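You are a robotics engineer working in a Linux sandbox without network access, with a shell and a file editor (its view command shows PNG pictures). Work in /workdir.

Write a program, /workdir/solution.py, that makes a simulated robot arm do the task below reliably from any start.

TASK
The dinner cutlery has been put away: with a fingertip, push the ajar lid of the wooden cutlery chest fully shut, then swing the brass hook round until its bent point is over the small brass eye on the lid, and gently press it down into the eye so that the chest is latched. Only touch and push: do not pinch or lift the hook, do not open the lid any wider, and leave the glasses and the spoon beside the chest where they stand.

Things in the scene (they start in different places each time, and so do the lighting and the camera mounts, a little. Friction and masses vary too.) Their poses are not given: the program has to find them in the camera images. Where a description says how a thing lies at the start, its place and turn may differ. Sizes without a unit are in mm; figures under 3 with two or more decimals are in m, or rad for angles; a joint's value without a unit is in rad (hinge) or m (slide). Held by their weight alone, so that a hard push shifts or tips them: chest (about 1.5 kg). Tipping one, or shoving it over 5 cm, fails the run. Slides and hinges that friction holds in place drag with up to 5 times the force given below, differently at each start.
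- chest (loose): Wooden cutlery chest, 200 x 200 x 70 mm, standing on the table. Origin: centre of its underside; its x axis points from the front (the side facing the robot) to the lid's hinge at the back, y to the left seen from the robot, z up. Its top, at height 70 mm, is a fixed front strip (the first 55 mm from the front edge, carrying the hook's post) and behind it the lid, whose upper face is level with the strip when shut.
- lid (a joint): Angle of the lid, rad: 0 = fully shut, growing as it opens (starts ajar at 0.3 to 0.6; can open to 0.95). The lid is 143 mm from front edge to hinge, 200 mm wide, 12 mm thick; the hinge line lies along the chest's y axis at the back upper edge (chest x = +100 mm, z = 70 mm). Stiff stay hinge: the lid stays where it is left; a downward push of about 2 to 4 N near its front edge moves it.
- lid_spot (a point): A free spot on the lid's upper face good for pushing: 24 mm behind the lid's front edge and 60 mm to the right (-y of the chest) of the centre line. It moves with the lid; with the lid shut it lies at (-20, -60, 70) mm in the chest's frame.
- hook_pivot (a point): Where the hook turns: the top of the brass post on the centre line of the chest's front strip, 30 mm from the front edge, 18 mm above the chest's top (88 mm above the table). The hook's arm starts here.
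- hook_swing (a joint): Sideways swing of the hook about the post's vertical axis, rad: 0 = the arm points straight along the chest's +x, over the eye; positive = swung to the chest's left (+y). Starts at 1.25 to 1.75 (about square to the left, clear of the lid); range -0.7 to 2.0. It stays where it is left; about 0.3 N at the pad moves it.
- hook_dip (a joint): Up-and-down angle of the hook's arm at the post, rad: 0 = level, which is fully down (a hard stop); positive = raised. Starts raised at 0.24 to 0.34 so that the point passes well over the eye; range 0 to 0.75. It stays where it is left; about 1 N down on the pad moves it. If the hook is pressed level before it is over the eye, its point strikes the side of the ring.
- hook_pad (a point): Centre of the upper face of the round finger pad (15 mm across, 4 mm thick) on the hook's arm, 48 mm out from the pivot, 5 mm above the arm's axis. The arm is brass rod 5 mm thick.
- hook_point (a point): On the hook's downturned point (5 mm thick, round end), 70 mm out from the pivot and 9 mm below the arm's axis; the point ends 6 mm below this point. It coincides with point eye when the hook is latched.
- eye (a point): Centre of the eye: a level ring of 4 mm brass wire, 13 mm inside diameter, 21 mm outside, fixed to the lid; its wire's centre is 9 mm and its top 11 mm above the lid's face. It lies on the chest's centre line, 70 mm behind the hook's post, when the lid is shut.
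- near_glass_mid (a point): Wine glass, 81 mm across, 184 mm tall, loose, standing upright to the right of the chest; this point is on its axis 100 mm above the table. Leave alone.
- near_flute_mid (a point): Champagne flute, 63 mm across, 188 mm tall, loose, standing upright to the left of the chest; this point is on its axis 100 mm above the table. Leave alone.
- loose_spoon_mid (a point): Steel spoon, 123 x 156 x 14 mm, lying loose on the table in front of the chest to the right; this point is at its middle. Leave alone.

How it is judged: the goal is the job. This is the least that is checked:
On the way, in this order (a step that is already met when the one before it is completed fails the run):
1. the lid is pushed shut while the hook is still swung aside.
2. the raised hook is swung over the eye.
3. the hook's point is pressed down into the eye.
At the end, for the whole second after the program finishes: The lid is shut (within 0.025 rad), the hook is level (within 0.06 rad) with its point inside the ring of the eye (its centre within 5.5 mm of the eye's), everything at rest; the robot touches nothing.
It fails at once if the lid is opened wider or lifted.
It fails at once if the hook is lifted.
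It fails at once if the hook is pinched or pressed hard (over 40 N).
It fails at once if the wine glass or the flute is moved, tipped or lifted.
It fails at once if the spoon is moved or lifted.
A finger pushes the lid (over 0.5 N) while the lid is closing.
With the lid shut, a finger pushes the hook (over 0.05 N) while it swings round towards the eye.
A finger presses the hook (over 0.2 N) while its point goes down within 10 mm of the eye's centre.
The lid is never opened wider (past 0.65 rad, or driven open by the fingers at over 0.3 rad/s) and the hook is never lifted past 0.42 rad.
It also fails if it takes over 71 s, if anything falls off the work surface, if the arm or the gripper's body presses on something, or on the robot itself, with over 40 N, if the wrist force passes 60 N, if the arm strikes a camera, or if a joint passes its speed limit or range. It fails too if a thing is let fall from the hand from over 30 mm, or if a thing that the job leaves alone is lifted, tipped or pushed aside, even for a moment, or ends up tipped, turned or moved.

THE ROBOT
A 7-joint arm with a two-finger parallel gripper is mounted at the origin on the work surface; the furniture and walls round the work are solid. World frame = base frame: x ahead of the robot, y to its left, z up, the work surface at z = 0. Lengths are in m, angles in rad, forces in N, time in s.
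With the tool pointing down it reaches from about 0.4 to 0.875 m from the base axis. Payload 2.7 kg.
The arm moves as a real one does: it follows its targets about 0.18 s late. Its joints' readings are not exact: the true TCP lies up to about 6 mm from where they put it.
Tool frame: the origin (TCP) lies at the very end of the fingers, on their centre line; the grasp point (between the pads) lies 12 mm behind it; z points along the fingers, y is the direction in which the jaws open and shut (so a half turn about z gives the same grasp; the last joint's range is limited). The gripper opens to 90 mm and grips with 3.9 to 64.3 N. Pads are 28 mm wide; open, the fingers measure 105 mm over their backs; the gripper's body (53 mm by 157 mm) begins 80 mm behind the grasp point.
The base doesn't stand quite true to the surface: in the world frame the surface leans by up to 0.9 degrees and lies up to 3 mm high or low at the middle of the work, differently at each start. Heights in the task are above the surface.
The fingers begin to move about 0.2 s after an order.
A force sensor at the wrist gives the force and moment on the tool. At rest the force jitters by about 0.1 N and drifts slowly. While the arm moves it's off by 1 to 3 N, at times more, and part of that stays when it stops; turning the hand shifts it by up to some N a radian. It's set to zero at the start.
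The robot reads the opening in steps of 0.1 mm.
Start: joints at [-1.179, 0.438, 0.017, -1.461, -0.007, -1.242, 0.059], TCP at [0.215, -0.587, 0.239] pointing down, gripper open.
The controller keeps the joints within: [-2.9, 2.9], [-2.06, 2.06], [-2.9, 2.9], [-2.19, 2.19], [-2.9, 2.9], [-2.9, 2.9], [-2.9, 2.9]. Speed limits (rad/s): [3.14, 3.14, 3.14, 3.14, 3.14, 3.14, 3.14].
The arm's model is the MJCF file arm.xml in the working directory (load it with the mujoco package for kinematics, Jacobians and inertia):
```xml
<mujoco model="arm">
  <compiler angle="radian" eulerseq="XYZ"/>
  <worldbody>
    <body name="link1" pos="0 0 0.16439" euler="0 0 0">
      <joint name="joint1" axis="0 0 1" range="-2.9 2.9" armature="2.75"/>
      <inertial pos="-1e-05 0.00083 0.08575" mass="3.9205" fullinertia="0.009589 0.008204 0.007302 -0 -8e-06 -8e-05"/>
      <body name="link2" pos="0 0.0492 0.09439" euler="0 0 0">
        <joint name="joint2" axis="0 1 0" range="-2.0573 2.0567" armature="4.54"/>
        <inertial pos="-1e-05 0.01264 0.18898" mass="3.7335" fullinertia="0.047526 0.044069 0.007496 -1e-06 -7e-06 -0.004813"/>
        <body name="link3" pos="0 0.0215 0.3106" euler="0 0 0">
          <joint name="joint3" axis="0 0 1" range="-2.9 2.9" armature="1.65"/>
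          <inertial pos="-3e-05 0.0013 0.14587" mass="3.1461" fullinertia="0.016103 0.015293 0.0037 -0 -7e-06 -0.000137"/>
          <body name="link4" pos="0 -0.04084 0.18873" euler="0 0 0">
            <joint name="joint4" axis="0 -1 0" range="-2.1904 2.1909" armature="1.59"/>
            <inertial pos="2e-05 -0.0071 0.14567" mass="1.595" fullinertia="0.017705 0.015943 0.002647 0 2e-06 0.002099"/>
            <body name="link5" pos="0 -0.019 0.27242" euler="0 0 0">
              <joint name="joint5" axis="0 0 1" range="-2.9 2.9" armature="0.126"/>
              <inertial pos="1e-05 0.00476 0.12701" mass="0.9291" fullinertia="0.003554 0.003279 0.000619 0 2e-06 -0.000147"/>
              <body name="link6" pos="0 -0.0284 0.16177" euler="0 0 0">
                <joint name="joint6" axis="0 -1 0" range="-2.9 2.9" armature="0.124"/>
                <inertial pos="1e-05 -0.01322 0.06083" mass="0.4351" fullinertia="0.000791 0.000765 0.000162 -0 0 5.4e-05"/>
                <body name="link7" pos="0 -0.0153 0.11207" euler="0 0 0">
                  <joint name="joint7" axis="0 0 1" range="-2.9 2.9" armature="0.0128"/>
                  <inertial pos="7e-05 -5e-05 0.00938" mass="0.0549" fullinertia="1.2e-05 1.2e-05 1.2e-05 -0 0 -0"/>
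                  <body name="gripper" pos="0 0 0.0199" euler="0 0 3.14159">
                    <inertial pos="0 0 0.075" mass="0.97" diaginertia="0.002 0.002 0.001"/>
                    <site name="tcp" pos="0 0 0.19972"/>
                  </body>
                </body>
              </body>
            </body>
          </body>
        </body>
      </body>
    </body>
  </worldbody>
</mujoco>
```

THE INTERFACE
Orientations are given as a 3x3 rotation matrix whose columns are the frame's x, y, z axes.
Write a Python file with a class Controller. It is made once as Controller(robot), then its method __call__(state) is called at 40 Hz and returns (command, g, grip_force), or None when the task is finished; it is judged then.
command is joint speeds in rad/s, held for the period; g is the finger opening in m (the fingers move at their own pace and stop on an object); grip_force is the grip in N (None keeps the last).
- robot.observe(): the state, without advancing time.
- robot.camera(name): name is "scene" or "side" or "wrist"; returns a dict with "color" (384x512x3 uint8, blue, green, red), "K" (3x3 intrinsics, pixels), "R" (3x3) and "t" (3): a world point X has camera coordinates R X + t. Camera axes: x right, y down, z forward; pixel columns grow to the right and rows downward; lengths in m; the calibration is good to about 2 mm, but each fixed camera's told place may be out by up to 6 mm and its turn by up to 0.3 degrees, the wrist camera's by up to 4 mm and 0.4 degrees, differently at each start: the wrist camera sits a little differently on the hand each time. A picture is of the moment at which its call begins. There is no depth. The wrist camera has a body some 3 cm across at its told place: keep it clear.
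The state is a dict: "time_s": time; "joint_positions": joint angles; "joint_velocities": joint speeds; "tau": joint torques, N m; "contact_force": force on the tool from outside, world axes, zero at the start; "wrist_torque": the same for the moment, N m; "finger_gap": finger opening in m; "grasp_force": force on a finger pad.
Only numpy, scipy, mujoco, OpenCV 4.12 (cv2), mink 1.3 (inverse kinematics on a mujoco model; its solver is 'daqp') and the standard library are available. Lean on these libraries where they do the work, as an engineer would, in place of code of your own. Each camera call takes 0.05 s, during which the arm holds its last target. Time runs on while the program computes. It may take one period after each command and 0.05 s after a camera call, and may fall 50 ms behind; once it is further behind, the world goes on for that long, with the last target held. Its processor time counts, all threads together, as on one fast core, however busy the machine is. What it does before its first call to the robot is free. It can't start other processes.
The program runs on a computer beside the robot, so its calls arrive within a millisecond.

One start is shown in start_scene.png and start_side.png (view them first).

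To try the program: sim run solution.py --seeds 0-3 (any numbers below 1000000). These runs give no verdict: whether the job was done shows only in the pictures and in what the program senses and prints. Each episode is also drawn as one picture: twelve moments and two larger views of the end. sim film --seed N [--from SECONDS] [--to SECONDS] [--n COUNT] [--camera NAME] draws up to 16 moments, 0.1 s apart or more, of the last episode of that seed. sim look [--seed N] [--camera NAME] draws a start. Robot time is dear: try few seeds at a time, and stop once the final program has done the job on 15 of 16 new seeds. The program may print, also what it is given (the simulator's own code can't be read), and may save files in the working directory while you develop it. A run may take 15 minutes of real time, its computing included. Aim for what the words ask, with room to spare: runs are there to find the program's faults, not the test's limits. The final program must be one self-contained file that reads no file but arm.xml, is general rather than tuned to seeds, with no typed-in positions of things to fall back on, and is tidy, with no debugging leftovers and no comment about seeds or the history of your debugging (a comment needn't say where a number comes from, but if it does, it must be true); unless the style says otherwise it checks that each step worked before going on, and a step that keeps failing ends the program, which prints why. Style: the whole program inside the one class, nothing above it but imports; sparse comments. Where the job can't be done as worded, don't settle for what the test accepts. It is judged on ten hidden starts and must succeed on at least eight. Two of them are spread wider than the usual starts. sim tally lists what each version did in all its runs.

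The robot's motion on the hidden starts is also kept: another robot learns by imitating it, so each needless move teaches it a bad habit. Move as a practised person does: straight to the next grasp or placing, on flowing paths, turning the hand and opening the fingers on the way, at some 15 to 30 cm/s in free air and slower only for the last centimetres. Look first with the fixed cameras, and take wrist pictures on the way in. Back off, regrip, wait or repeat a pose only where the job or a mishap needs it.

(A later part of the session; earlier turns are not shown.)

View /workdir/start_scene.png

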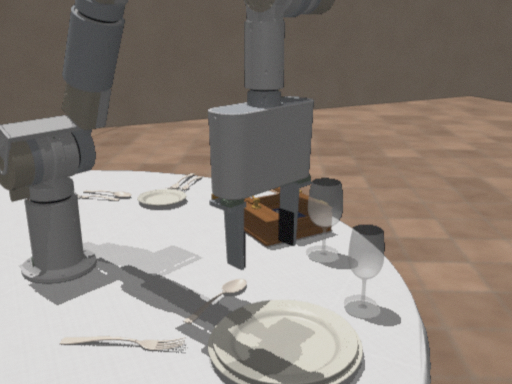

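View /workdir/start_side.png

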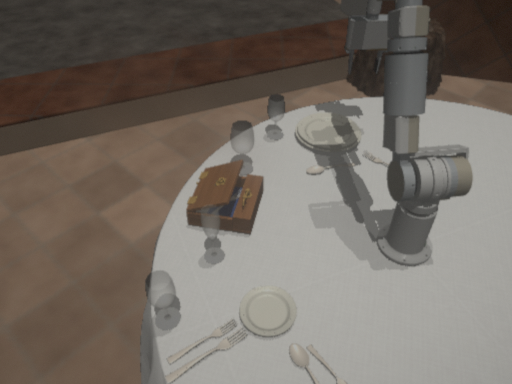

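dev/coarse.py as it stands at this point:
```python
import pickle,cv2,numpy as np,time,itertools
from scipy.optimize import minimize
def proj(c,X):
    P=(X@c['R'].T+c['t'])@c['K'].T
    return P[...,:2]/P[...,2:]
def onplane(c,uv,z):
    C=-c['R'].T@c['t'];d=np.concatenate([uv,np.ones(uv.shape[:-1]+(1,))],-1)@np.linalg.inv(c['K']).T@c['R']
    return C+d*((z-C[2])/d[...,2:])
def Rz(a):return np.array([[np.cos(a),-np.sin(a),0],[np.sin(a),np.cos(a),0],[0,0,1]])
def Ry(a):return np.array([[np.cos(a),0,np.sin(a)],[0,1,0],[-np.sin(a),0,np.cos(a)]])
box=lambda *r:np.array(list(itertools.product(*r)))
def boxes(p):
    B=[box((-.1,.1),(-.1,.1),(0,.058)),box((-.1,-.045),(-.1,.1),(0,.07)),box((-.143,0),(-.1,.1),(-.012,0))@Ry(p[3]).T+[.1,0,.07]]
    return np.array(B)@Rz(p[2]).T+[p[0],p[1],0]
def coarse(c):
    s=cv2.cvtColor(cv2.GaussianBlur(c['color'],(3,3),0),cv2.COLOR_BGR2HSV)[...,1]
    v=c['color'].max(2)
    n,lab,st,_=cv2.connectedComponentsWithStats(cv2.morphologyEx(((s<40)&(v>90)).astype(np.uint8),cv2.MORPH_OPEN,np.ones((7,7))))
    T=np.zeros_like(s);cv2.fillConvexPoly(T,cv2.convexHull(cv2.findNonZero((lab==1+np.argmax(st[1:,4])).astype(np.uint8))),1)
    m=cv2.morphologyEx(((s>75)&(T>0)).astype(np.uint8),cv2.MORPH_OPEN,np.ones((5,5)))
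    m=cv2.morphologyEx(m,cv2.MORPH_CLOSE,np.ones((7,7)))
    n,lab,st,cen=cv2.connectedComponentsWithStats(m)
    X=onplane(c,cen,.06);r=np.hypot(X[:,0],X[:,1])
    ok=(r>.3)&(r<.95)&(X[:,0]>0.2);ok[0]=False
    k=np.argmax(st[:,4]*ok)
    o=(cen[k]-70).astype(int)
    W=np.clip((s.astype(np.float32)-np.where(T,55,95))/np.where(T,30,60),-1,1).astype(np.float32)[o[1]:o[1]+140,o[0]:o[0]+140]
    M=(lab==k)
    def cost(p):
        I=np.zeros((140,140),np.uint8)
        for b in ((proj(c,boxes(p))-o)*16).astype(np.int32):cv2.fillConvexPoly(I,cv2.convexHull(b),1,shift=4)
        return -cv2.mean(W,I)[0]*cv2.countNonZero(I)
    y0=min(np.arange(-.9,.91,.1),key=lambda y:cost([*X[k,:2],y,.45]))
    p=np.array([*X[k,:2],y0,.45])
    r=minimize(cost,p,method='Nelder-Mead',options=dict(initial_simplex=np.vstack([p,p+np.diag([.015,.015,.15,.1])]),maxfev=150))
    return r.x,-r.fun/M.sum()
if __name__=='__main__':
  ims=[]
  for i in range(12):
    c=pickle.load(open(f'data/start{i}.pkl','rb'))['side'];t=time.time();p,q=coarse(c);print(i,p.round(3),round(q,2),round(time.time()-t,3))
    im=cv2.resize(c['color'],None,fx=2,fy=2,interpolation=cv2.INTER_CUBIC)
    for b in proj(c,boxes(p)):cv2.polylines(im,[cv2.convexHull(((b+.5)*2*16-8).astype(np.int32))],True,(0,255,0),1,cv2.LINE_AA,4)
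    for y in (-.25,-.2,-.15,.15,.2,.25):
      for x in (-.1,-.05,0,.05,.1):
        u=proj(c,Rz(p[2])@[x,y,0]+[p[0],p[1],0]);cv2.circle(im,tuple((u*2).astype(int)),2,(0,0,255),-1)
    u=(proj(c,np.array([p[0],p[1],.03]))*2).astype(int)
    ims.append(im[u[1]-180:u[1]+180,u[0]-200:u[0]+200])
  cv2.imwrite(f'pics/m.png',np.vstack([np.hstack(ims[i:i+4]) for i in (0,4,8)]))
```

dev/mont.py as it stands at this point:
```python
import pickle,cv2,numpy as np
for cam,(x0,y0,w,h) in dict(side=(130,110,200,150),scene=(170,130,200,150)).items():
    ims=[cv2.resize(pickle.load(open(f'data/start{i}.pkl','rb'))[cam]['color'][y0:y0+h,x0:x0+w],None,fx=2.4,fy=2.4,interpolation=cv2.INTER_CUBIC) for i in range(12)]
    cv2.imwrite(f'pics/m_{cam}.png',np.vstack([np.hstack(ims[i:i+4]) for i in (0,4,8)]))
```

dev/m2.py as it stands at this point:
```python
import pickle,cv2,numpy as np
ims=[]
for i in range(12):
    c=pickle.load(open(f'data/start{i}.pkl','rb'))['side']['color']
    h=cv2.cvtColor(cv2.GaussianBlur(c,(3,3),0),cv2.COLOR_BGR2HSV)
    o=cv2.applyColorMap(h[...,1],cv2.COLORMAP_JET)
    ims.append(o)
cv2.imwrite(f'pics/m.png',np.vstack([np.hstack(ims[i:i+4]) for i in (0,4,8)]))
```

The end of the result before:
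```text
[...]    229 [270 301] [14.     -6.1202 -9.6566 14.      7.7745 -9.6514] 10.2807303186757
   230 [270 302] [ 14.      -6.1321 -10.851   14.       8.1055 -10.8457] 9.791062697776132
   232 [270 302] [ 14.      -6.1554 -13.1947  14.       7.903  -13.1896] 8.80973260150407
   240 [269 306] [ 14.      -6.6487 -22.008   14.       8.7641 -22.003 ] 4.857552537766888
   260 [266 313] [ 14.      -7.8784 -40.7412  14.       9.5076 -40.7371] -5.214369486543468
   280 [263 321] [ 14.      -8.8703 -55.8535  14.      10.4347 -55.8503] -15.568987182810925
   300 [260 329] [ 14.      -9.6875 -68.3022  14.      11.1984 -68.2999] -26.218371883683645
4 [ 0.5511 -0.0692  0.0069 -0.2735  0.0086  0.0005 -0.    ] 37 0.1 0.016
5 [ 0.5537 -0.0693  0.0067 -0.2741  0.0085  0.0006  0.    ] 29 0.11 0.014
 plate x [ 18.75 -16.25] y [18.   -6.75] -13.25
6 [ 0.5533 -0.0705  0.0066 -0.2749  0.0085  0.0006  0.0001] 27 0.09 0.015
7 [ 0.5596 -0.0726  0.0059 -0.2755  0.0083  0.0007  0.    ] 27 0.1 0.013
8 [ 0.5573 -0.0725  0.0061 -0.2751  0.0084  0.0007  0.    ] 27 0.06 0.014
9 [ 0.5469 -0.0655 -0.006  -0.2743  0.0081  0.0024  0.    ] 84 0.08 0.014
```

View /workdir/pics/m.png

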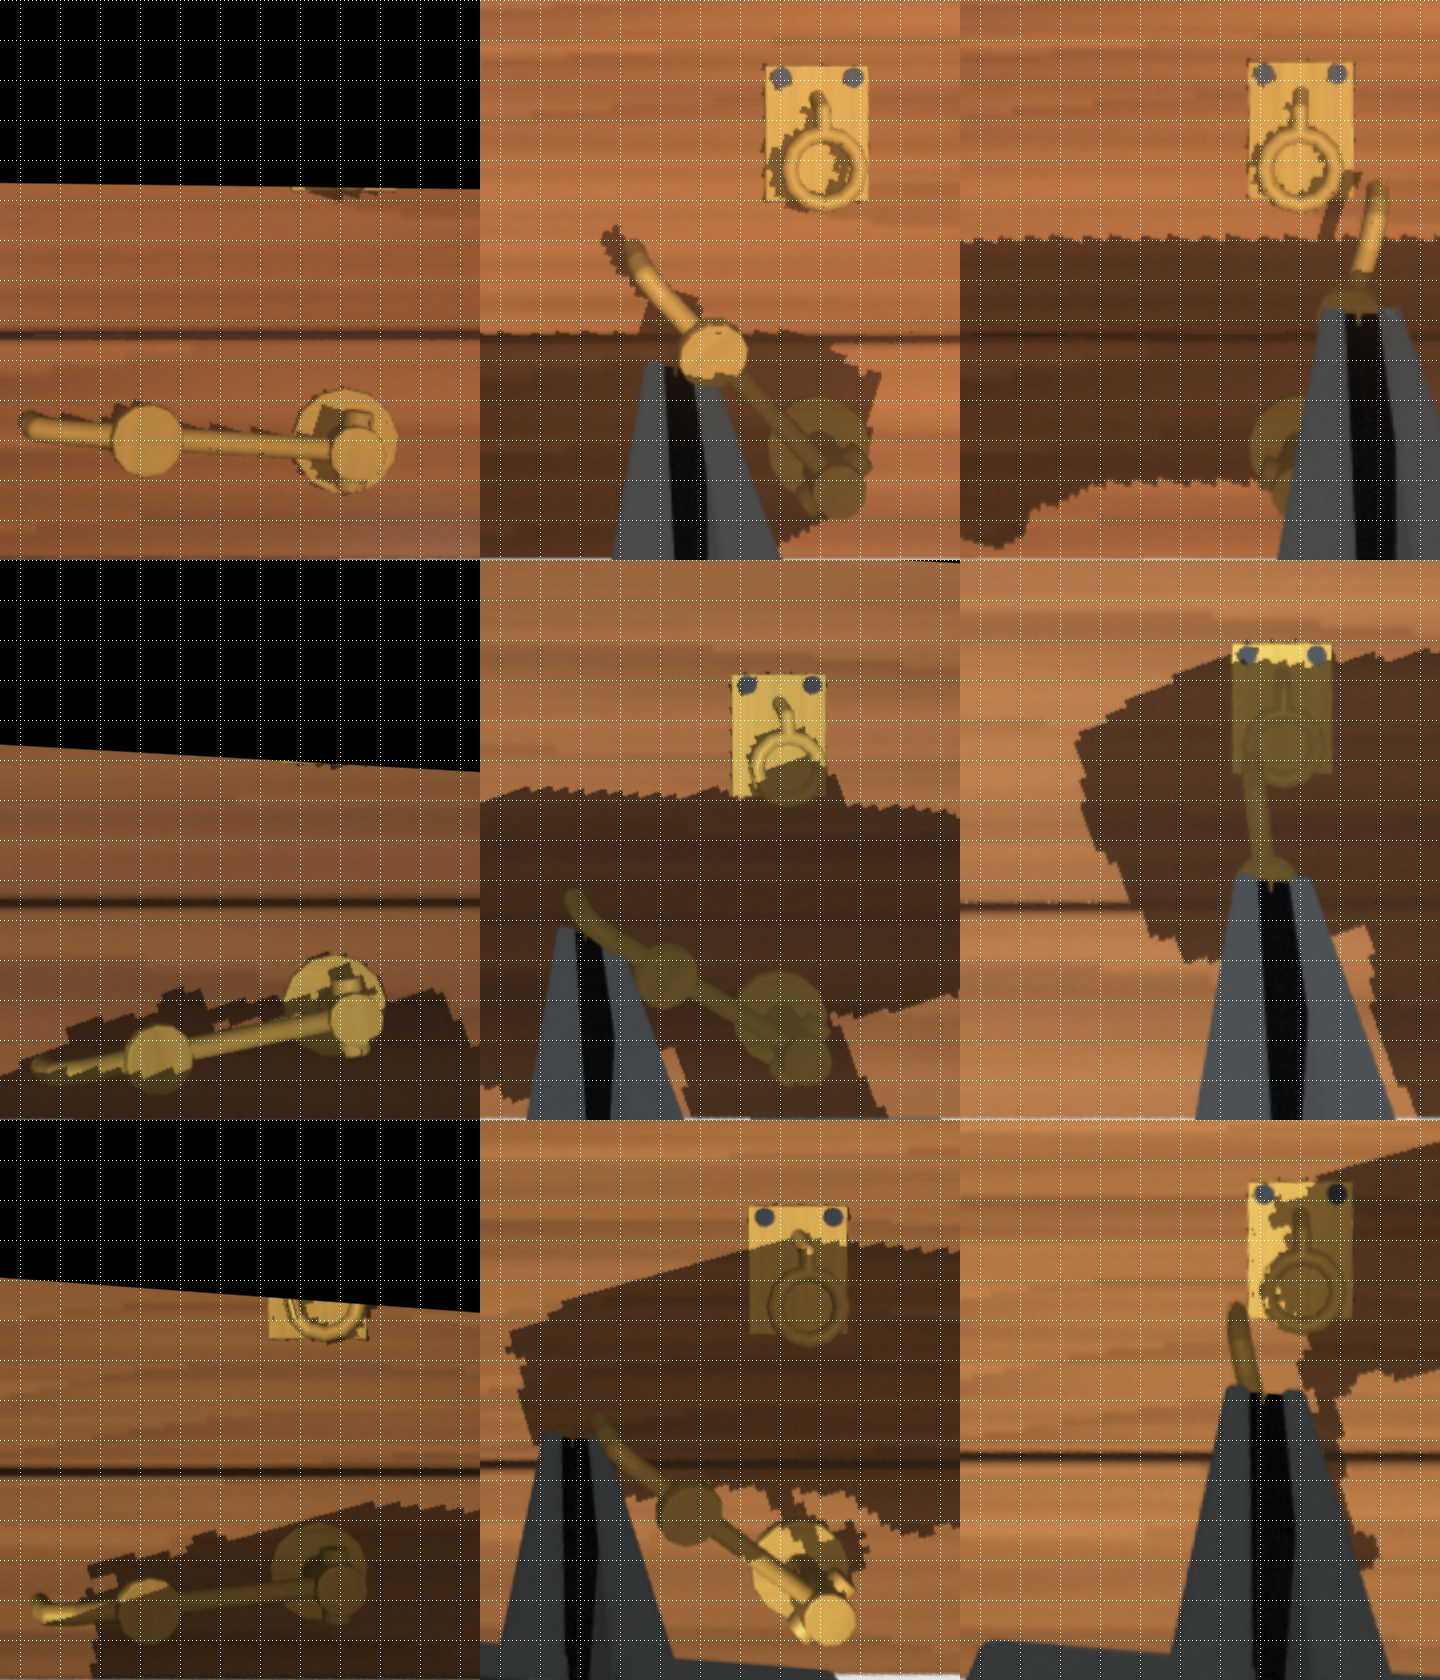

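```bash
cd /workdir; cat > solution.py <<'E'
import itertools

import cv2
import mink
import mujoco
import numpy as np
from scipy.interpolate import BSpline
from scipy.optimize import least_squares, minimize
from scipy.spatial.transform import Rotation


class Controller:
    """Shuts the chest's lid and latches its hook with the tip of the closed fingers.

    The chest frame used here has its origin at the centre of the chest's top.
    A chest estimate is (x, y, z, yaw, roll, pitch, lid angle), a hook estimate
    (swing, dip), and a hand pose (x, y, z, yaw) with the tool pointing down.
    """

    DT = 0.025
    ACCEL = 0.5
    HEIGHT = 0.07
    HINGE = np.array([0.1, 0.0, 0.0])
    PIVOT = np.array([-0.07, 0.0, 0.018])
    PAD_OUT, PAD_TOP, PAD_RADIUS, ROD_RADIUS = 0.048, 0.005, 0.0075, 0.0025
    TIP_X, TIP_Y = 0.0125, 0.0077  # half sizes of the closed fingertip
    LID_LEVER, LID_Y = 0.127, -0.04
    SWING_Z = 0.018
    OVER_EYE = 0.025
    TRIES = 3

    class Failure(Exception):
        pass

    def __init__(self, robot):
        self.robot = robot
        self.model = mujoco.MjModel.from_xml_path("arm.xml")
        self.data = mujoco.MjData(self.model)
        self.target = mink.Configuration(self.model)
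        self.reach = mink.FrameTask("tcp", "site", position_cost=1.0, orientation_cost=0.5)
        self.elbow = mink.PostureTask(self.model, cost=[0, 0, 0.1, 0, 0, 0, 0])
        self.velocity = np.zeros(4)
        self.forces = []
        self.top = None
        self.hook = np.array([1.5, 0.29])
        self.job = self.run()

    def __call__(self, state):
        self.state = state
        self.forces.append(state["contact_force"][2])
        return next(self.job, None)

    # ---- the job

    def run(self):
        self.target.update(self.state["joint_positions"])
        self.elbow.set_target(self.target.q)
        self.pose = self.measured(self.state)
        try:
            self.find_chest()
            yield from self.approach()
            yield from self.shut_lid()
            yield from self.swing_hook()
            yield from self.latch()
        except self.Failure as why:
            print(f"Stopped: {why}")
            if self.top is not None:
                yield from self.follow([self.pose + [0, 0, 0.05, 0]], 0.08)
        yield from self.settle()

    def approach(self):
        """Crosses above the glasses and takes a wrist picture on the way down to the lid."""
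        x = self.on_lid(self.chest[6])[0]
        path = [(x, -0.26, 0.2), (x, self.LID_Y, 0.2), (x, self.LID_Y, 0.12)]
        yield from self.follow(self.to_world(path), [0.3, 0.22, 0.15],
                               until=lambda: self.finger()[1] > -0.07)
        yield from self.look(first=True)

    def shut_lid(self):
        for _ in range(self.TRIES):
            opening = self.chest[6]
            angles = np.linspace(opening + 0.15, 0.055, 8)
            path = [self.on_lid(a) for a in angles] + [self.on_lid(0) - [0, 0, d] for d in (-0.003, 0.01)]
            speeds = np.r_[np.interp(angles, [0.055, 0.25, opening + 0.2], [0.02, 0.07, 0.1]), 0.009, 0.009]
            height = yield from self.press(path, speeds, near=0.012, rise=5.0, limit=35.0)
            if height > 0.012:
                raise self.Failure("something blocks the lid")
            self.top = self.measured(self.state)[2]

            x, y, z = self.on_lid(0)[0], self.LID_Y, self.SWING_Z
            path = [(x, y, z), (-0.06, y - 0.006, z), (-0.116, y + 0.005, z), (-0.122, 0.03, z)]
            yield from self.follow(self.to_world(path), 0.15, until=lambda: self.finger()[1] > -0.022)
            yield from self.look()
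            if self.chest[6] < 0.018:
                return
            self.top = None
            above = self.on_lid(self.chest[6] + 0.4)
            yield from self.follow(self.to_world([(*self.finger()[:2], above[2] + 0.02), above]), 0.15)
        raise self.Failure("the lid will not stay shut")

    def swing_hook(self):
        """Carries on round the post. The fingertip's leading corner drifts outwards along
        the hook as it pushes, so that it cannot wedge against the pad."""
        angles = np.linspace(1.9, 0.5, 8)
        radii = np.interp(angles, [0.2, 1.6], [0.058, 0.049])
        path = [(self.PIVOT[0] + r * np.cos(a) - self.TIP_X, r * np.sin(a) + self.TIP_Y, self.SWING_Z)
                for a, r in zip(angles, radii)]
        path = [(-0.122, 0.04, self.SWING_Z), *path, self.beside_pad(0.022)]
        speeds = np.r_[0.14, np.linspace(0.1, 0.05, 8), 0.03]
        yield from self.follow(self.to_world(path), speeds, until=lambda: self.finger()[1] < 0.033
                               and self.finger()[0] > self.PIVOT[0])
        yield from self.look()
        yield from self.centre_hook(1)

    def centre_hook(self, side):
        """Pushes the hook over the eye from the given side, correcting by the wrist camera."""
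        for _ in range(2 * self.TRIES + 2):
            swing = self.hook[0]
            if abs(swing) < self.OVER_EYE and not self.velocity.any():
                return
            if side * swing < -self.OVER_EYE:
                side = -side
                yield from self.hop(self.pad_y + side * 0.022)
                yield from self.follow(self.to_world([self.beside_pad(self.pad_y + side * 0.022)]), 0.06)
            travel = self.pad()[1]
            goal = self.pad_y - travel + side * (self.PAD_RADIUS + self.TIP_Y)
            path = self.to_world([self.beside_pad(goal)])
            if abs(swing) > 0.2:
                yield from self.follow(path, 0.02, until=lambda: side * (self.finger()[1] - goal) < 0.006)
            else:
                yield from self.follow(path, 0.015)
                yield from self.settle()
            yield from self.look()
        raise self.Failure("the hook will not come to rest over the eye")

    def latch(self):
        level = self.PIVOT[2] + self.PAD_TOP
        for _ in range(self.TRIES):
            y = self.pad_y
            yield from self.hop(y, landing=0.03)
            x = self.PIVOT[0] + self.PAD_OUT - 0.002
            path = [(x - 0.001, y, level + 0.012), (x, y, level + 0.004), (x, y, level + 0.002), (x, y, level - 0.005)]
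            height = yield from self.press(path, [0.018, 0.012, 0.005, 0.005],
                                           near=level + 0.002, rise=3.0, limit=11.0)
            path = [(x, y, level + 0.03), (x - 0.035, y, level + 0.055)]
            yield from self.follow(self.to_world(path), 0.12)
            self.hook[1] = max(height - level, 0.0) / (self.PAD_OUT + self.PAD_RADIUS)
            yield from self.look(touching=False)
            self.pad_y = y
            if height < level + 0.002:
                if abs(self.hook[0]) > 0.075:
                    raise self.Failure("the hook is down beside the eye and may not be lifted")
                return
            if abs(self.hook[0]) > self.OVER_EYE:
                side = np.sign(self.hook[0])
                aside = self.beside_pad(y + side * 0.022)
                yield from self.follow(self.to_world([aside + [0, 0, 0.04], aside]), 0.08)
                yield from self.centre_hook(side)
        raise self.Failure("the hook will not go down into the eye")

    def hop(self, y, landing=0.0):
        """Leaves the hook sideways, so as not to lift it, and crosses above it to y."""
        x, start, z = self.finger()
        clear = self.pad()[2] + 0.012
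        away = start + np.sign(start - self.pad_y) * 0.005
        path = [(x, away, z + 0.001), (x, away, max(z, clear)), (x, (away + y) / 2, clear + 0.002)] if z < clear else []
        x = self.PIVOT[0] + self.pad()[0] - self.PIVOT[0]
        path += [(x, y, clear + 0.002), (x, y, clear - 0.005)]
        yield from self.follow(self.to_world(path), 0.08, end_speed=landing)

    def press(self, path, speeds, near, rise, limit):
        """Follows a path down until the force rises at a hard stop; returns the height reached."""
        free = np.median(self.forces[-20:])

        def stopped():
            force = np.mean(self.forces[-2:])
            jump = force - np.median(self.forces[-20:-4])
            return force - free > limit or (self.finger()[2] < near and jump > rise)

        if not (yield from self.follow(self.to_world(path), speeds, until=stopped)):
            raise self.Failure("the fingertip met nothing where a hard stop should be")
        self.velocity = np.array([0, 0, 0.03, 0])
        return self.finger()[2]

    # ---- places on the chest

    def on_lid(self, angle):
        lever = self.LID_LEVER
        return self.HINGE + [self.TIP_X - lever * np.cos(angle), self.LID_Y, lever * np.sin(angle)]

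    def on_hook(self, hook, points):
        return self.PIVOT + Rotation.from_euler("ZY", [hook[0], -hook[1]]).apply(points)

    def pad(self):
        return self.on_hook(self.hook, [self.PAD_OUT, 0, self.PAD_TOP])

    def beside_pad(self, y):
        return np.array([self.PIVOT[0] + self.PAD_OUT - 0.002, y, self.SWING_Z])

    def origin(self):
        return np.r_[self.chest[:2], self.chest[2] if self.top is None else self.top]

    def to_world(self, points):
        places = Rotation.from_euler("z", self.chest[3]).apply(np.array(points)) + self.origin()
        return np.c_[places, np.full(len(places), self.chest[3])]

    def finger(self, state=None):
        place = self.measured(state or self.state)[:3]
        return Rotation.from_euler("z", -self.chest[3]).apply(place - self.origin())

    # ---- motion

    def measured(self, state):
        self.data.qpos[:] = state["joint_positions"]
        mujoco.mj_kinematics(self.model, self.data)
        tcp = self.data.site("tcp")
        return np.r_[tcp.xpos, np.arctan2(tcp.xmat[3], tcp.xmat[0])]

    def step(self, pose):
        self.velocity = (pose - self.pose) / self.DT
        self.pose = pose
        down = mink.SO3.from_rpy_radians(np.pi, 0.0, pose[3])
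        self.reach.set_target(mink.SE3.from_rotation_and_translation(down, pose[:3]))
        speeds = mink.solve_ik(self.target, [self.reach, self.elbow], self.DT, "daqp", damping=1e-6)
        speeds /= max(1.0, np.abs(speeds).max() / 1.5)
        self.target.integrate_inplace(speeds, self.DT)
        return speeds, 0.0, 20.0

    def follow(self, poses, speeds, until=None, end_speed=0.0):
        """Flows from the present motion along the B-spline of the given control poses.
        Returns True if it was cut short by the condition."""
        knots = np.c_[np.array(poses), np.broadcast_to(speeds, len(poses))]
        speed = np.linalg.norm(self.velocity[:3])
        lead = [np.r_[self.pose, max(speed, knots[0, 4])]]
        if speed > 0:
            ahead = min(0.15, 0.4 * np.linalg.norm(knots[0, :3] - self.pose[:3]) / speed)
            lead.append(lead[0] + np.r_[self.velocity * ahead, 0])
        knots = np.vstack([lead, knots])
        degree = min(2, len(knots) - 1)
        spacing = np.r_[[0] * degree, np.linspace(0, 1, len(knots) - degree + 1), [1] * degree]
        curve = BSpline(spacing, knots, degree)(np.linspace(0, 1, 300))
        chords = np.diff(curve[:, :3], axis=0)
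        lengths = np.linalg.norm(chords, axis=1) + 1e-9
        along = np.r_[0, np.cumsum(lengths)]
        bend = np.linalg.norm(np.diff(chords / lengths[:, None], axis=0), axis=1) / lengths[1:]
        limit = np.minimum(curve[:, 4], np.sqrt(self.ACCEL / np.r_[1, bend + 1e-6, 1]))
        limit[-1] = end_speed
        braking = np.minimum.accumulate((limit ** 2 + self.ACCEL * along)[::-1])[::-1] - self.ACCEL * along
        limit = np.sqrt(np.maximum(braking, 0.003 ** 2))

        done = 0.0
        while done < along[-1]:
            speed = min(speed + self.ACCEL * self.DT, np.interp(done, along, limit))
            done += speed * self.DT
            yield self.step(np.array([np.interp(done, along, c) for c in curve[:, :4].T]))
            if until and until():
                return True
        if not end_speed:
            self.velocity = np.zeros(4)
        return False

    def settle(self):
        for _ in range(10):
            yield self.step(self.pose)

    # ---- vision

    @staticmethod
    def project(camera, points):
        pixels = (points @ camera["R"].T + camera["t"]) @ camera["K"].T
        return pixels[..., :2] / pixels[..., 2:]

    def place(self, chest, points, on_lid=False):
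        """World positions of points of the chest; those on the lid are given as when shut."""
        opened = (points - self.HINGE) @ Rotation.from_euler("y", chest[6]).as_matrix().T + self.HINGE
        points = np.where(np.reshape(on_lid, (-1, 1)), opened, points)
        return points @ Rotation.from_euler("xyz", chest[[4, 5, 3]]).as_matrix().T + chest[:3]

    def find_chest(self):
        """Fits the chest's silhouette to the coloured patch on the grey cloth in the side view."""
        camera = self.robot.camera("side")
        _, colour, light = cv2.split(cv2.cvtColor(cv2.GaussianBlur(camera["color"], (3, 3), 0), cv2.COLOR_BGR2HSV))
        cloth = self.largest_patch((colour < 45) & (light > 70))
        table = cv2.fillConvexPoly(np.zeros_like(colour), cv2.convexHull(cloth), 1) > 0
        centre = self.largest_patch((colour > 75) & table).mean(axis=0)[0].round()
        wood = np.clip(np.where(table, (colour - 55.0) / 30, (colour - 95.0) / 60), -1, 1)
        wood = cv2.getRectSubPix(wood.astype(np.float32), (161, 161), tuple(centre))

        eye = -camera["R"].T @ camera["t"]
        ray = camera["R"].T @ np.linalg.solve(camera["K"], np.r_[centre, 1])
        x, y, _ = eye + ray * (0.06 - eye[2]) / ray[2]
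        spans = [((-0.1, 0.1), (-0.07, -0.012)), ((-0.1, -0.045), (-0.07, 0)), ((-0.043, 0.1), (-0.012, 0))]
        corners = np.array([c for xs, zs in spans for c in itertools.product(xs, (-0.1, 0.1), zs)])

        def estimate(p):
            return np.array([p[0], p[1], self.HEIGHT, p[2], 0, 0, p[3]])

        def silhouette(p):
            pixels = self.project(camera, self.place(estimate(p), corners, np.arange(24) >= 16)) - centre + 80
            image = np.zeros(wood.shape, np.uint8)
            for block in (pixels * 16).astype(np.int32).reshape(3, 8, 2):
                cv2.fillConvexPoly(image, cv2.convexHull(block), 1, shift=4)
            return image > 0

        def cost(p):
            return -wood[silhouette(p)].sum()

        def descend(p):
            simplex = np.vstack([p, p + np.diag([0.012, 0.012, 0.12, 0.1])])
            return minimize(cost, p, method="Nelder-Mead", options={"initial_simplex": simplex, "maxfev": 90}).x

        best = descend(min((descend(np.array([x, y, yaw, 0.45])) for yaw in (-0.5, 0, 0.5)), key=cost))
        if np.mean(wood[silhouette(best)] > 0) < 0.6:
            raise self.Failure("the side camera shows no chest")
        self.chest = estimate(best)
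        self.chest[6] = np.clip(self.chest[6], 0.3, 0.6)

    def largest_patch(self, mask):
        mask = cv2.morphologyEx(mask.astype(np.uint8), cv2.MORPH_OPEN, np.ones((5, 5)))
        mask = cv2.morphologyEx(mask, cv2.MORPH_CLOSE, np.ones((7, 7)))
        count, labels, stats, _ = cv2.connectedComponentsWithStats(mask)
        if count < 2:
            raise self.Failure("the side camera shows no chest on the cloth")
        return cv2.findNonZero(np.uint8(labels == 1 + np.argmax(stats[1:, cv2.CC_STAT_AREA])))

    def look(self, first=False, touching=True):
        """Updates the chest and the hook from a wrist picture, stopping for another if it is poor."""
        for _ in range(self.TRIES):
            state = self.robot.observe()
            camera = self.robot.camera("wrist")
            fields = self.fields(camera, self.measured(state))
            if self.fit_chest(camera, fields, first) and (first or self.fit_hook(camera, fields)):
                break
            yield from self.follow([self.pose + 0.1 * self.velocity], 0.1)
            yield from self.settle()
        else:
            raise self.Failure("the wrist camera cannot make out the chest and its hook")
        if touching:
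            y = self.finger(state)[1]
            self.pad_y = y - np.sign(y - self.pad()[1]) * (self.PAD_RADIUS + self.TIP_Y)

    def fields(self, camera, hand):
        """Two images that ignore shadows, rising from 0 to 1 from cloth to chest and from
        wood to brass. They are NaN where they say nothing."""
        hue, colour, light = cv2.split(cv2.cvtColor(camera["color"].astype(np.float32), cv2.COLOR_BGR2HSV))
        solid = np.clip((colour - 0.15) / 0.3, 0, 1)
        u, v = self.project(camera, hand[:3]).astype(int)
        cv2.fillConvexPoly(solid, np.array([(u - 28, v - 40), (u + 28, v - 40), (u + 70, v + 70), (u - 50, v + 70)]), np.nan)
        solid[v + 62:] = np.nan
        coloured = cv2.erode(np.uint8((colour > 0.3) & (light > 25)), np.ones((3, 3))) > 0
        wood = np.median(hue[::4, ::4][coloured[::4, ::4]])
        brass = np.where(coloured, np.clip((hue - wood - 1) / 10, 0, 1), np.nan)
        return solid, brass.astype(np.float32)

    def fit_chest(self, camera, fields, first):
        # Edges run with the chest or the brass on their right: from, to, samples, on the lid, field.
        edges = [((-0.038, 0.1, 0), (0.095, 0.1, 0), 30, True, 0),
                 ((0.1, 0.095, 0), (0.1, -0.095, 0), 25, True, 0),
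                 ((0.095, -0.1, 0), (-0.038, -0.1, 0), 30, True, 0),
                 ((-0.049, -0.1, 0), (-0.096, -0.1, 0), 12, False, 0),
                 ((-0.1, -0.095, 0), (-0.1, 0.095, 0), 25, False, 0),
                 ((-0.096, 0.1, 0), (-0.049, 0.1, 0), 12, False, 0),
                 ((-0.008, 0.013, 0.001), (0.022, 0.013, 0.001), 12, True, 1),
                 ((0.024, 0.011, 0.001), (0.024, -0.011, 0.001), 12, True, 1),
                 ((0.022, -0.013, 0.001), (-0.008, -0.013, 0.001), 12, True, 1)]
        starts, ends, counts, on_lid, channels = zip(*edges)
        points = np.vstack([np.linspace(*edge[:3]) for edge in edges])
        ahead = points + 1e-3 * np.repeat(np.subtract(ends, starts), counts, axis=0)
        points, on_lid = np.vstack([points, ahead]), np.tile(np.repeat(on_lid, counts), 2)

        guess = self.chest.copy()
        if first:
            spread, windows = [0.015, 0.015, 0.006, 0.1, 0.01, 0.01, 0.15], (30, 12, 4)
        else:
            spread, windows = [0.004, 0.004, 0.001, 0.02, 0.003, 0.003, 0.05], (18, 4)
            guess[6] = 0.0
        chest, matched = self.align(lambda p: self.project(camera, self.place(p, points, on_lid)),
                                    fields, np.repeat(channels, counts), guess, np.array(spread), windows)
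        if matched < (80 if first else 25):
            return False
        self.chest = chest
        return True

    def fit_hook(self, camera, fields):
        frame = self.place(self.chest, np.vstack([np.zeros(3), np.eye(3)]))
        eye = (frame[1:] - frame[0]) @ (-camera["R"].T @ camera["t"] - frame[0])

        def pixels(points):
            return self.project(camera, points @ (frame[1:] - frame[0]) + frame[0])

        swings = np.arange(-0.7, 2.0, 0.02)
        spine = np.outer(np.linspace(0.03, 0.062, 16), [np.cos(self.hook[1]), 0, np.sin(self.hook[1])])
        spines = spine @ Rotation.from_euler("z", swings[:, None]).as_matrix().transpose(0, 2, 1) + self.PIVOT
        seen = np.nan_to_num(self.sample(fields[1], pixels(spines)) - 0.5).sum(axis=1)
        guess = np.array([swings[np.argmax(np.convolve(seen, np.ones(3), "same"))], self.hook[1]])

        # The outline as this camera sees it, in the hook's own frame.
        view = Rotation.from_euler("ZY", [guess[0], -guess[1]]).inv().apply(eye - self.PIVOT)
        across = np.array([0, view[2], -view[1]]) / np.hypot(view[1], view[2])
        rod = np.outer(np.r_[np.linspace(0.026, 0.037, 6), np.linspace(0.058, 0.063, 5)], [1, 0, 0])
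        turn = np.linspace(0, 2 * np.pi, 36, endpoint=False)
        turn = turn[np.abs(np.sin(turn)) > 0.55]
        out = np.c_[np.cos(turn), np.sin(turn), 0 * turn]
        rim = out * self.PAD_RADIUS + [self.PAD_OUT, 0, self.PAD_TOP]
        rim[np.sum(out * (view - rim), axis=1) > 0, 2] -= 0.004
        points = np.vstack([rod + across * self.ROD_RADIUS, rod - across * self.ROD_RADIUS, rim])
        runs = np.vstack([np.sign(rod), -np.sign(rod), np.cross(out, [0, 0, 1])])
        points = np.vstack([points, points + 1e-4 * runs])

        hook, matched = self.align(lambda p: pixels(self.on_hook(p, points)), fields,
                                   np.ones(len(runs), int), guess, np.array([0.1, 0.02]), (7, 3))
        if matched < 6:
            return False
        self.hook = hook
        return True

    @staticmethod
    def sample(field, pixels):
        inside = np.all((pixels > 0) & (pixels < np.array(field.shape[::-1]) - 1), axis=-1)
        return np.where(inside, cv2.remap(field, pixels.astype(np.float32), None, cv2.INTER_LINEAR), np.nan)

    def align(self, outline, fields, channels, guess, spread, windows):
        """Pulls an outline onto the edges found along its normals. outline(p) gives the pixels
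        of its samples, then those of points just ahead of them. Returns p and how many fit."""
        estimate = guess
        for window in windows:
            here, ahead = np.split(outline(estimate), 2)
            normals = (ahead - here)[:, ::-1] * [1, -1]
            normals /= np.linalg.norm(normals, axis=1, keepdims=True)
            offsets = np.arange(-window, window + 1)
            lines = here[:, None] + offsets[:, None] * normals[:, None]
            values = np.choose(channels[:, None], [self.sample(field, lines) for field in fields])
            drops = np.lib.stride_tricks.sliding_window_view(np.nan_to_num(-np.diff(values)), 3, axis=1)
            best = np.argmax(drops.sum(axis=2), axis=1)
            drop = drops[np.arange(len(best)), best]
            found = drop.sum(axis=1) > 0.5
            drop = np.maximum(drop, 1e-6)
            shift = offsets[best] + 0.5 + drop @ np.arange(3) / drop.sum(axis=1)

            def misses(p):
                return (np.sum((outline(p)[:len(here)] - here) * normals, axis=1) - shift)[found]

            estimate = least_squares(lambda p: np.r_[misses(p), 0.5 * (p - guess) / spread], estimate,
                                     loss="cauchy", f_scale=window / 5, x_scale=spread, max_nfev=6).x
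        return estimate, np.sum(np.abs(misses(estimate)) < 1.0)
E
cat > dev/offline.py <<'E'
import sys,glob,pickle,time,numpy as np,cv2
sys.path.insert(0,'.')
from solution import Controller
np.set_printoptions(precision=4,suppress=True,linewidth=200)
class R:
    def camera(s,n):return s.d[n]
class C(Controller):
    def align(s,outline,*a):
        e,m=super().align(outline,*a);s.o.append(np.split(outline(e),2)[0]);s.m.append(int(m));return e,m
r=R()
for i in range(12):
    r.d=pickle.load(open(f'data/start{i}.pkl','rb'));c=C(r);t=time.time();c.find_chest();print(c.chest,time.time()-t)
ims=[]
for f in sorted(glob.glob('data/ex_*')):
    p,L,P=pickle.load(open(f,'rb'));c=C(r);c.chest=np.array([p[0],p[1],.07,p[2],0,0,p[3]])
    for k in (0,4,5,6,7,8,9):
        w=P[k]['wrist'];c.o=[];c.m=[];t=time.time();F=c.fields(w,c.measured(P[k]['st']));a=c.fit_chest(w,F,k==0);b=c.fit_hook(w,F)
        print(k,a,b,c.m,c.chest,c.hook,c.finger(P[k]['st']),round(time.time()-t,3))
        if k in(0,4,7,9):
            im=w['color'].copy();im[np.isnan(F[0])]//=2
            for u in np.vstack(c.o):cv2.circle(im,tuple((u*16).astype(int)),10,(0,255,0),-1,cv2.LINE_AA,4)
            ims.append(im)
cv2.imwrite('pics/m.png',np.vstack([np.hstack(ims[i:i+4]) for i in (0,4,8)]))
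E
OMP_NUM_THREADS=1 python3 dev/offline.py
```

View /workdir/pics/m.png

```text
[ 0.5303 -0.0771  0.07    0.0583  0.      0.      0.3   ] 0.04085969924926758
[ 0.5581 -0.0625  0.07   -0.2736  0.      0.      0.4301] 0.03806352615356445
[0.5398 0.0548 0.07   0.3166 0.     0.     0.31  ] 0.037795066833496094
[ 0.5389 -0.0954  0.07   -0.3725  0.      0.      0.5464] 0.03652310371398926
[ 0.546  -0.1404  0.07   -0.0859  0.      0.      0.5553] 0.03767251968383789
[ 0.5405  0.1089  0.07   -0.1445  0.      0.      0.3   ] 0.03702712059020996
[ 0.6007 -0.1017  0.07   -0.293   0.      0.      0.4345] 0.0393519401550293
[ 0.5704 -0.0509  0.07   -0.176   0.      0.      0.3   ] 0.03713345527648926
[ 0.5627 -0.1017  0.07   -0.2435  0.      0.      0.3749] 0.03602457046508789
[0.5513 0.0489 0.07   0.2073 0.     0.     0.4642] 0.03608989715576172
[ 0.5827 -0.0491  0.07    0.2355  0.      0.      0.3599] 0.03659629821777344
[ 0.4421 -1.0771  0.07    1.3909  0.      0.      0.6   ] 0.03629589080810547
0 False True [69, 12] [0.5399 0.0551 0.07   0.3154 0.     0.     0.3102] [1.4942 0.29  ] [-0.0201 -0.0455  0.2009] 0.021
4 False True [23, 10] [0.5399 0.0551 0.07   0.3154 0.     0.     0.3102] [1.4875 0.2865] [-0.1193  0.0296  0.019 ] 0.015
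5 False False [3, 1] [0.5399 0.0551 0.07   0.3154 0.     0.     0.3102] [1.4875 0.2865] [-0.0524  0.0486  0.0177] 0.014
6 False False [1, 3] [0.5399 0.0551 0.07   0.3154 0.     0.     0.3102] [1.4875 0.2865] [-0.031   0.0322  0.0189] 0.014
7 False False [2, 1] [0.5399 0.0551 0.07   0.3154 0.     0.     0.3102] [1.4875 0.2865] [-0.0255  0.0238  0.0189] 0.011
8 False True [5, 7] [0.5399 0.0551 0.07   0.3154 0.     0.     0.3102] [0.0278 0.3256] [-0.0224  0.017   0.0189] 0.013
9 False True [0, 7] [0.5399 0.0551 0.07   0.3154 0.     0.     0.3102] [-0.0043  0.1849] [-0.0247 -0.0003  0.0584] 0.013
0 True True [141, 37] [ 0.5414 -0.0937  0.0674 -0.3227  0.0096  0.0078  0.5533] [1.7337 0.2745] [-0.0217 -0.0405  0.2033] 0.023
4 True True [43, 41] [ 0.5428 -0.0935  0.0684 -0.3215  0.0103  0.008   0.0008] [1.7233 0.2827] [-0.1177  0.0408  0.0236] 0.017
5 True True [67, 22] [ 0.5436 -0.0945  0.0696 -0.3218 -0.0036  0.0071  0.0038] [0.9683 0.3316] [-0.0505  0.0563  0.0221] 0.015
6 True True [67, 22] [ 0.5434 -0.0946  0.0703 -0.322  -0.0055  0.0078 -0.0019] [0.4735 0.338 ] [-0.0306  0.0381  0.0216] 0.014
7 True True [69, 18] [ 0.5434 -0.0946  0.0704 -0.3225 -0.0073  0.0082 -0.0012] [0.2848 0.333 ] [-0.0255  0.0298  0.0215] 0.012
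8 True True [70, 21] [ 0.5433 -0.0945  0.0697 -0.3296 -0.0051 -0.0166  0.0033] [0.1189 0.3304] [-0.023   0.0226  0.0221] 0.017
9 True True [110, 15] [ 0.5429 -0.0944  0.0684 -0.3219  0.0138  0.0066 -0.0018] [0.1237 0.3649] [-0.0254  0.0067  0.0615] 0.015
0 True True [137, 44] [ 0.5462 -0.0671  0.0639 -0.2761 -0.0004  0.0005  0.4798] [1.681  0.1071] [-0.0124 -0.0336  0.2068] 0.018
4 True True [41, 28] [ 0.5475 -0.0653  0.064  -0.2764 -0.0004  0.0005  0.0119] [1.6453 0.213 ] [-0.1068  0.0472  0.025 ] 0.012
5 True True [63, 25] [ 0.5482 -0.0662  0.0656 -0.2735 -0.0018  0.0009  0.0022] [0.8749 0.269 ] [-0.0391  0.0618  0.0232] 0.015
6 True True [65, 21] [ 0.5481 -0.0662  0.0657 -0.2753 -0.0026  0.0012 -0.0022] [0.4807 0.2736] [-0.0195  0.0435  0.0232] 0.013
7 True True [70, 17] [ 0.5479 -0.0662  0.0653 -0.2678 -0.0025  0.0219  0.0027] [0.354  0.2988] [-0.0142  0.035   0.0236] 0.015
8 True True [69, 14] [ 0.5478 -0.0661  0.065  -0.267  -0.001   0.0223  0.0026] [0.2439 0.2885] [-0.0115  0.0282  0.0238] 0.015
9 True False [115, 5] [ 0.5471 -0.0661  0.064  -0.2743  0.006   0.0043  0.0002] [0.2439 0.2885] [-0.0144  0.0123  0.0629] 0.016
```

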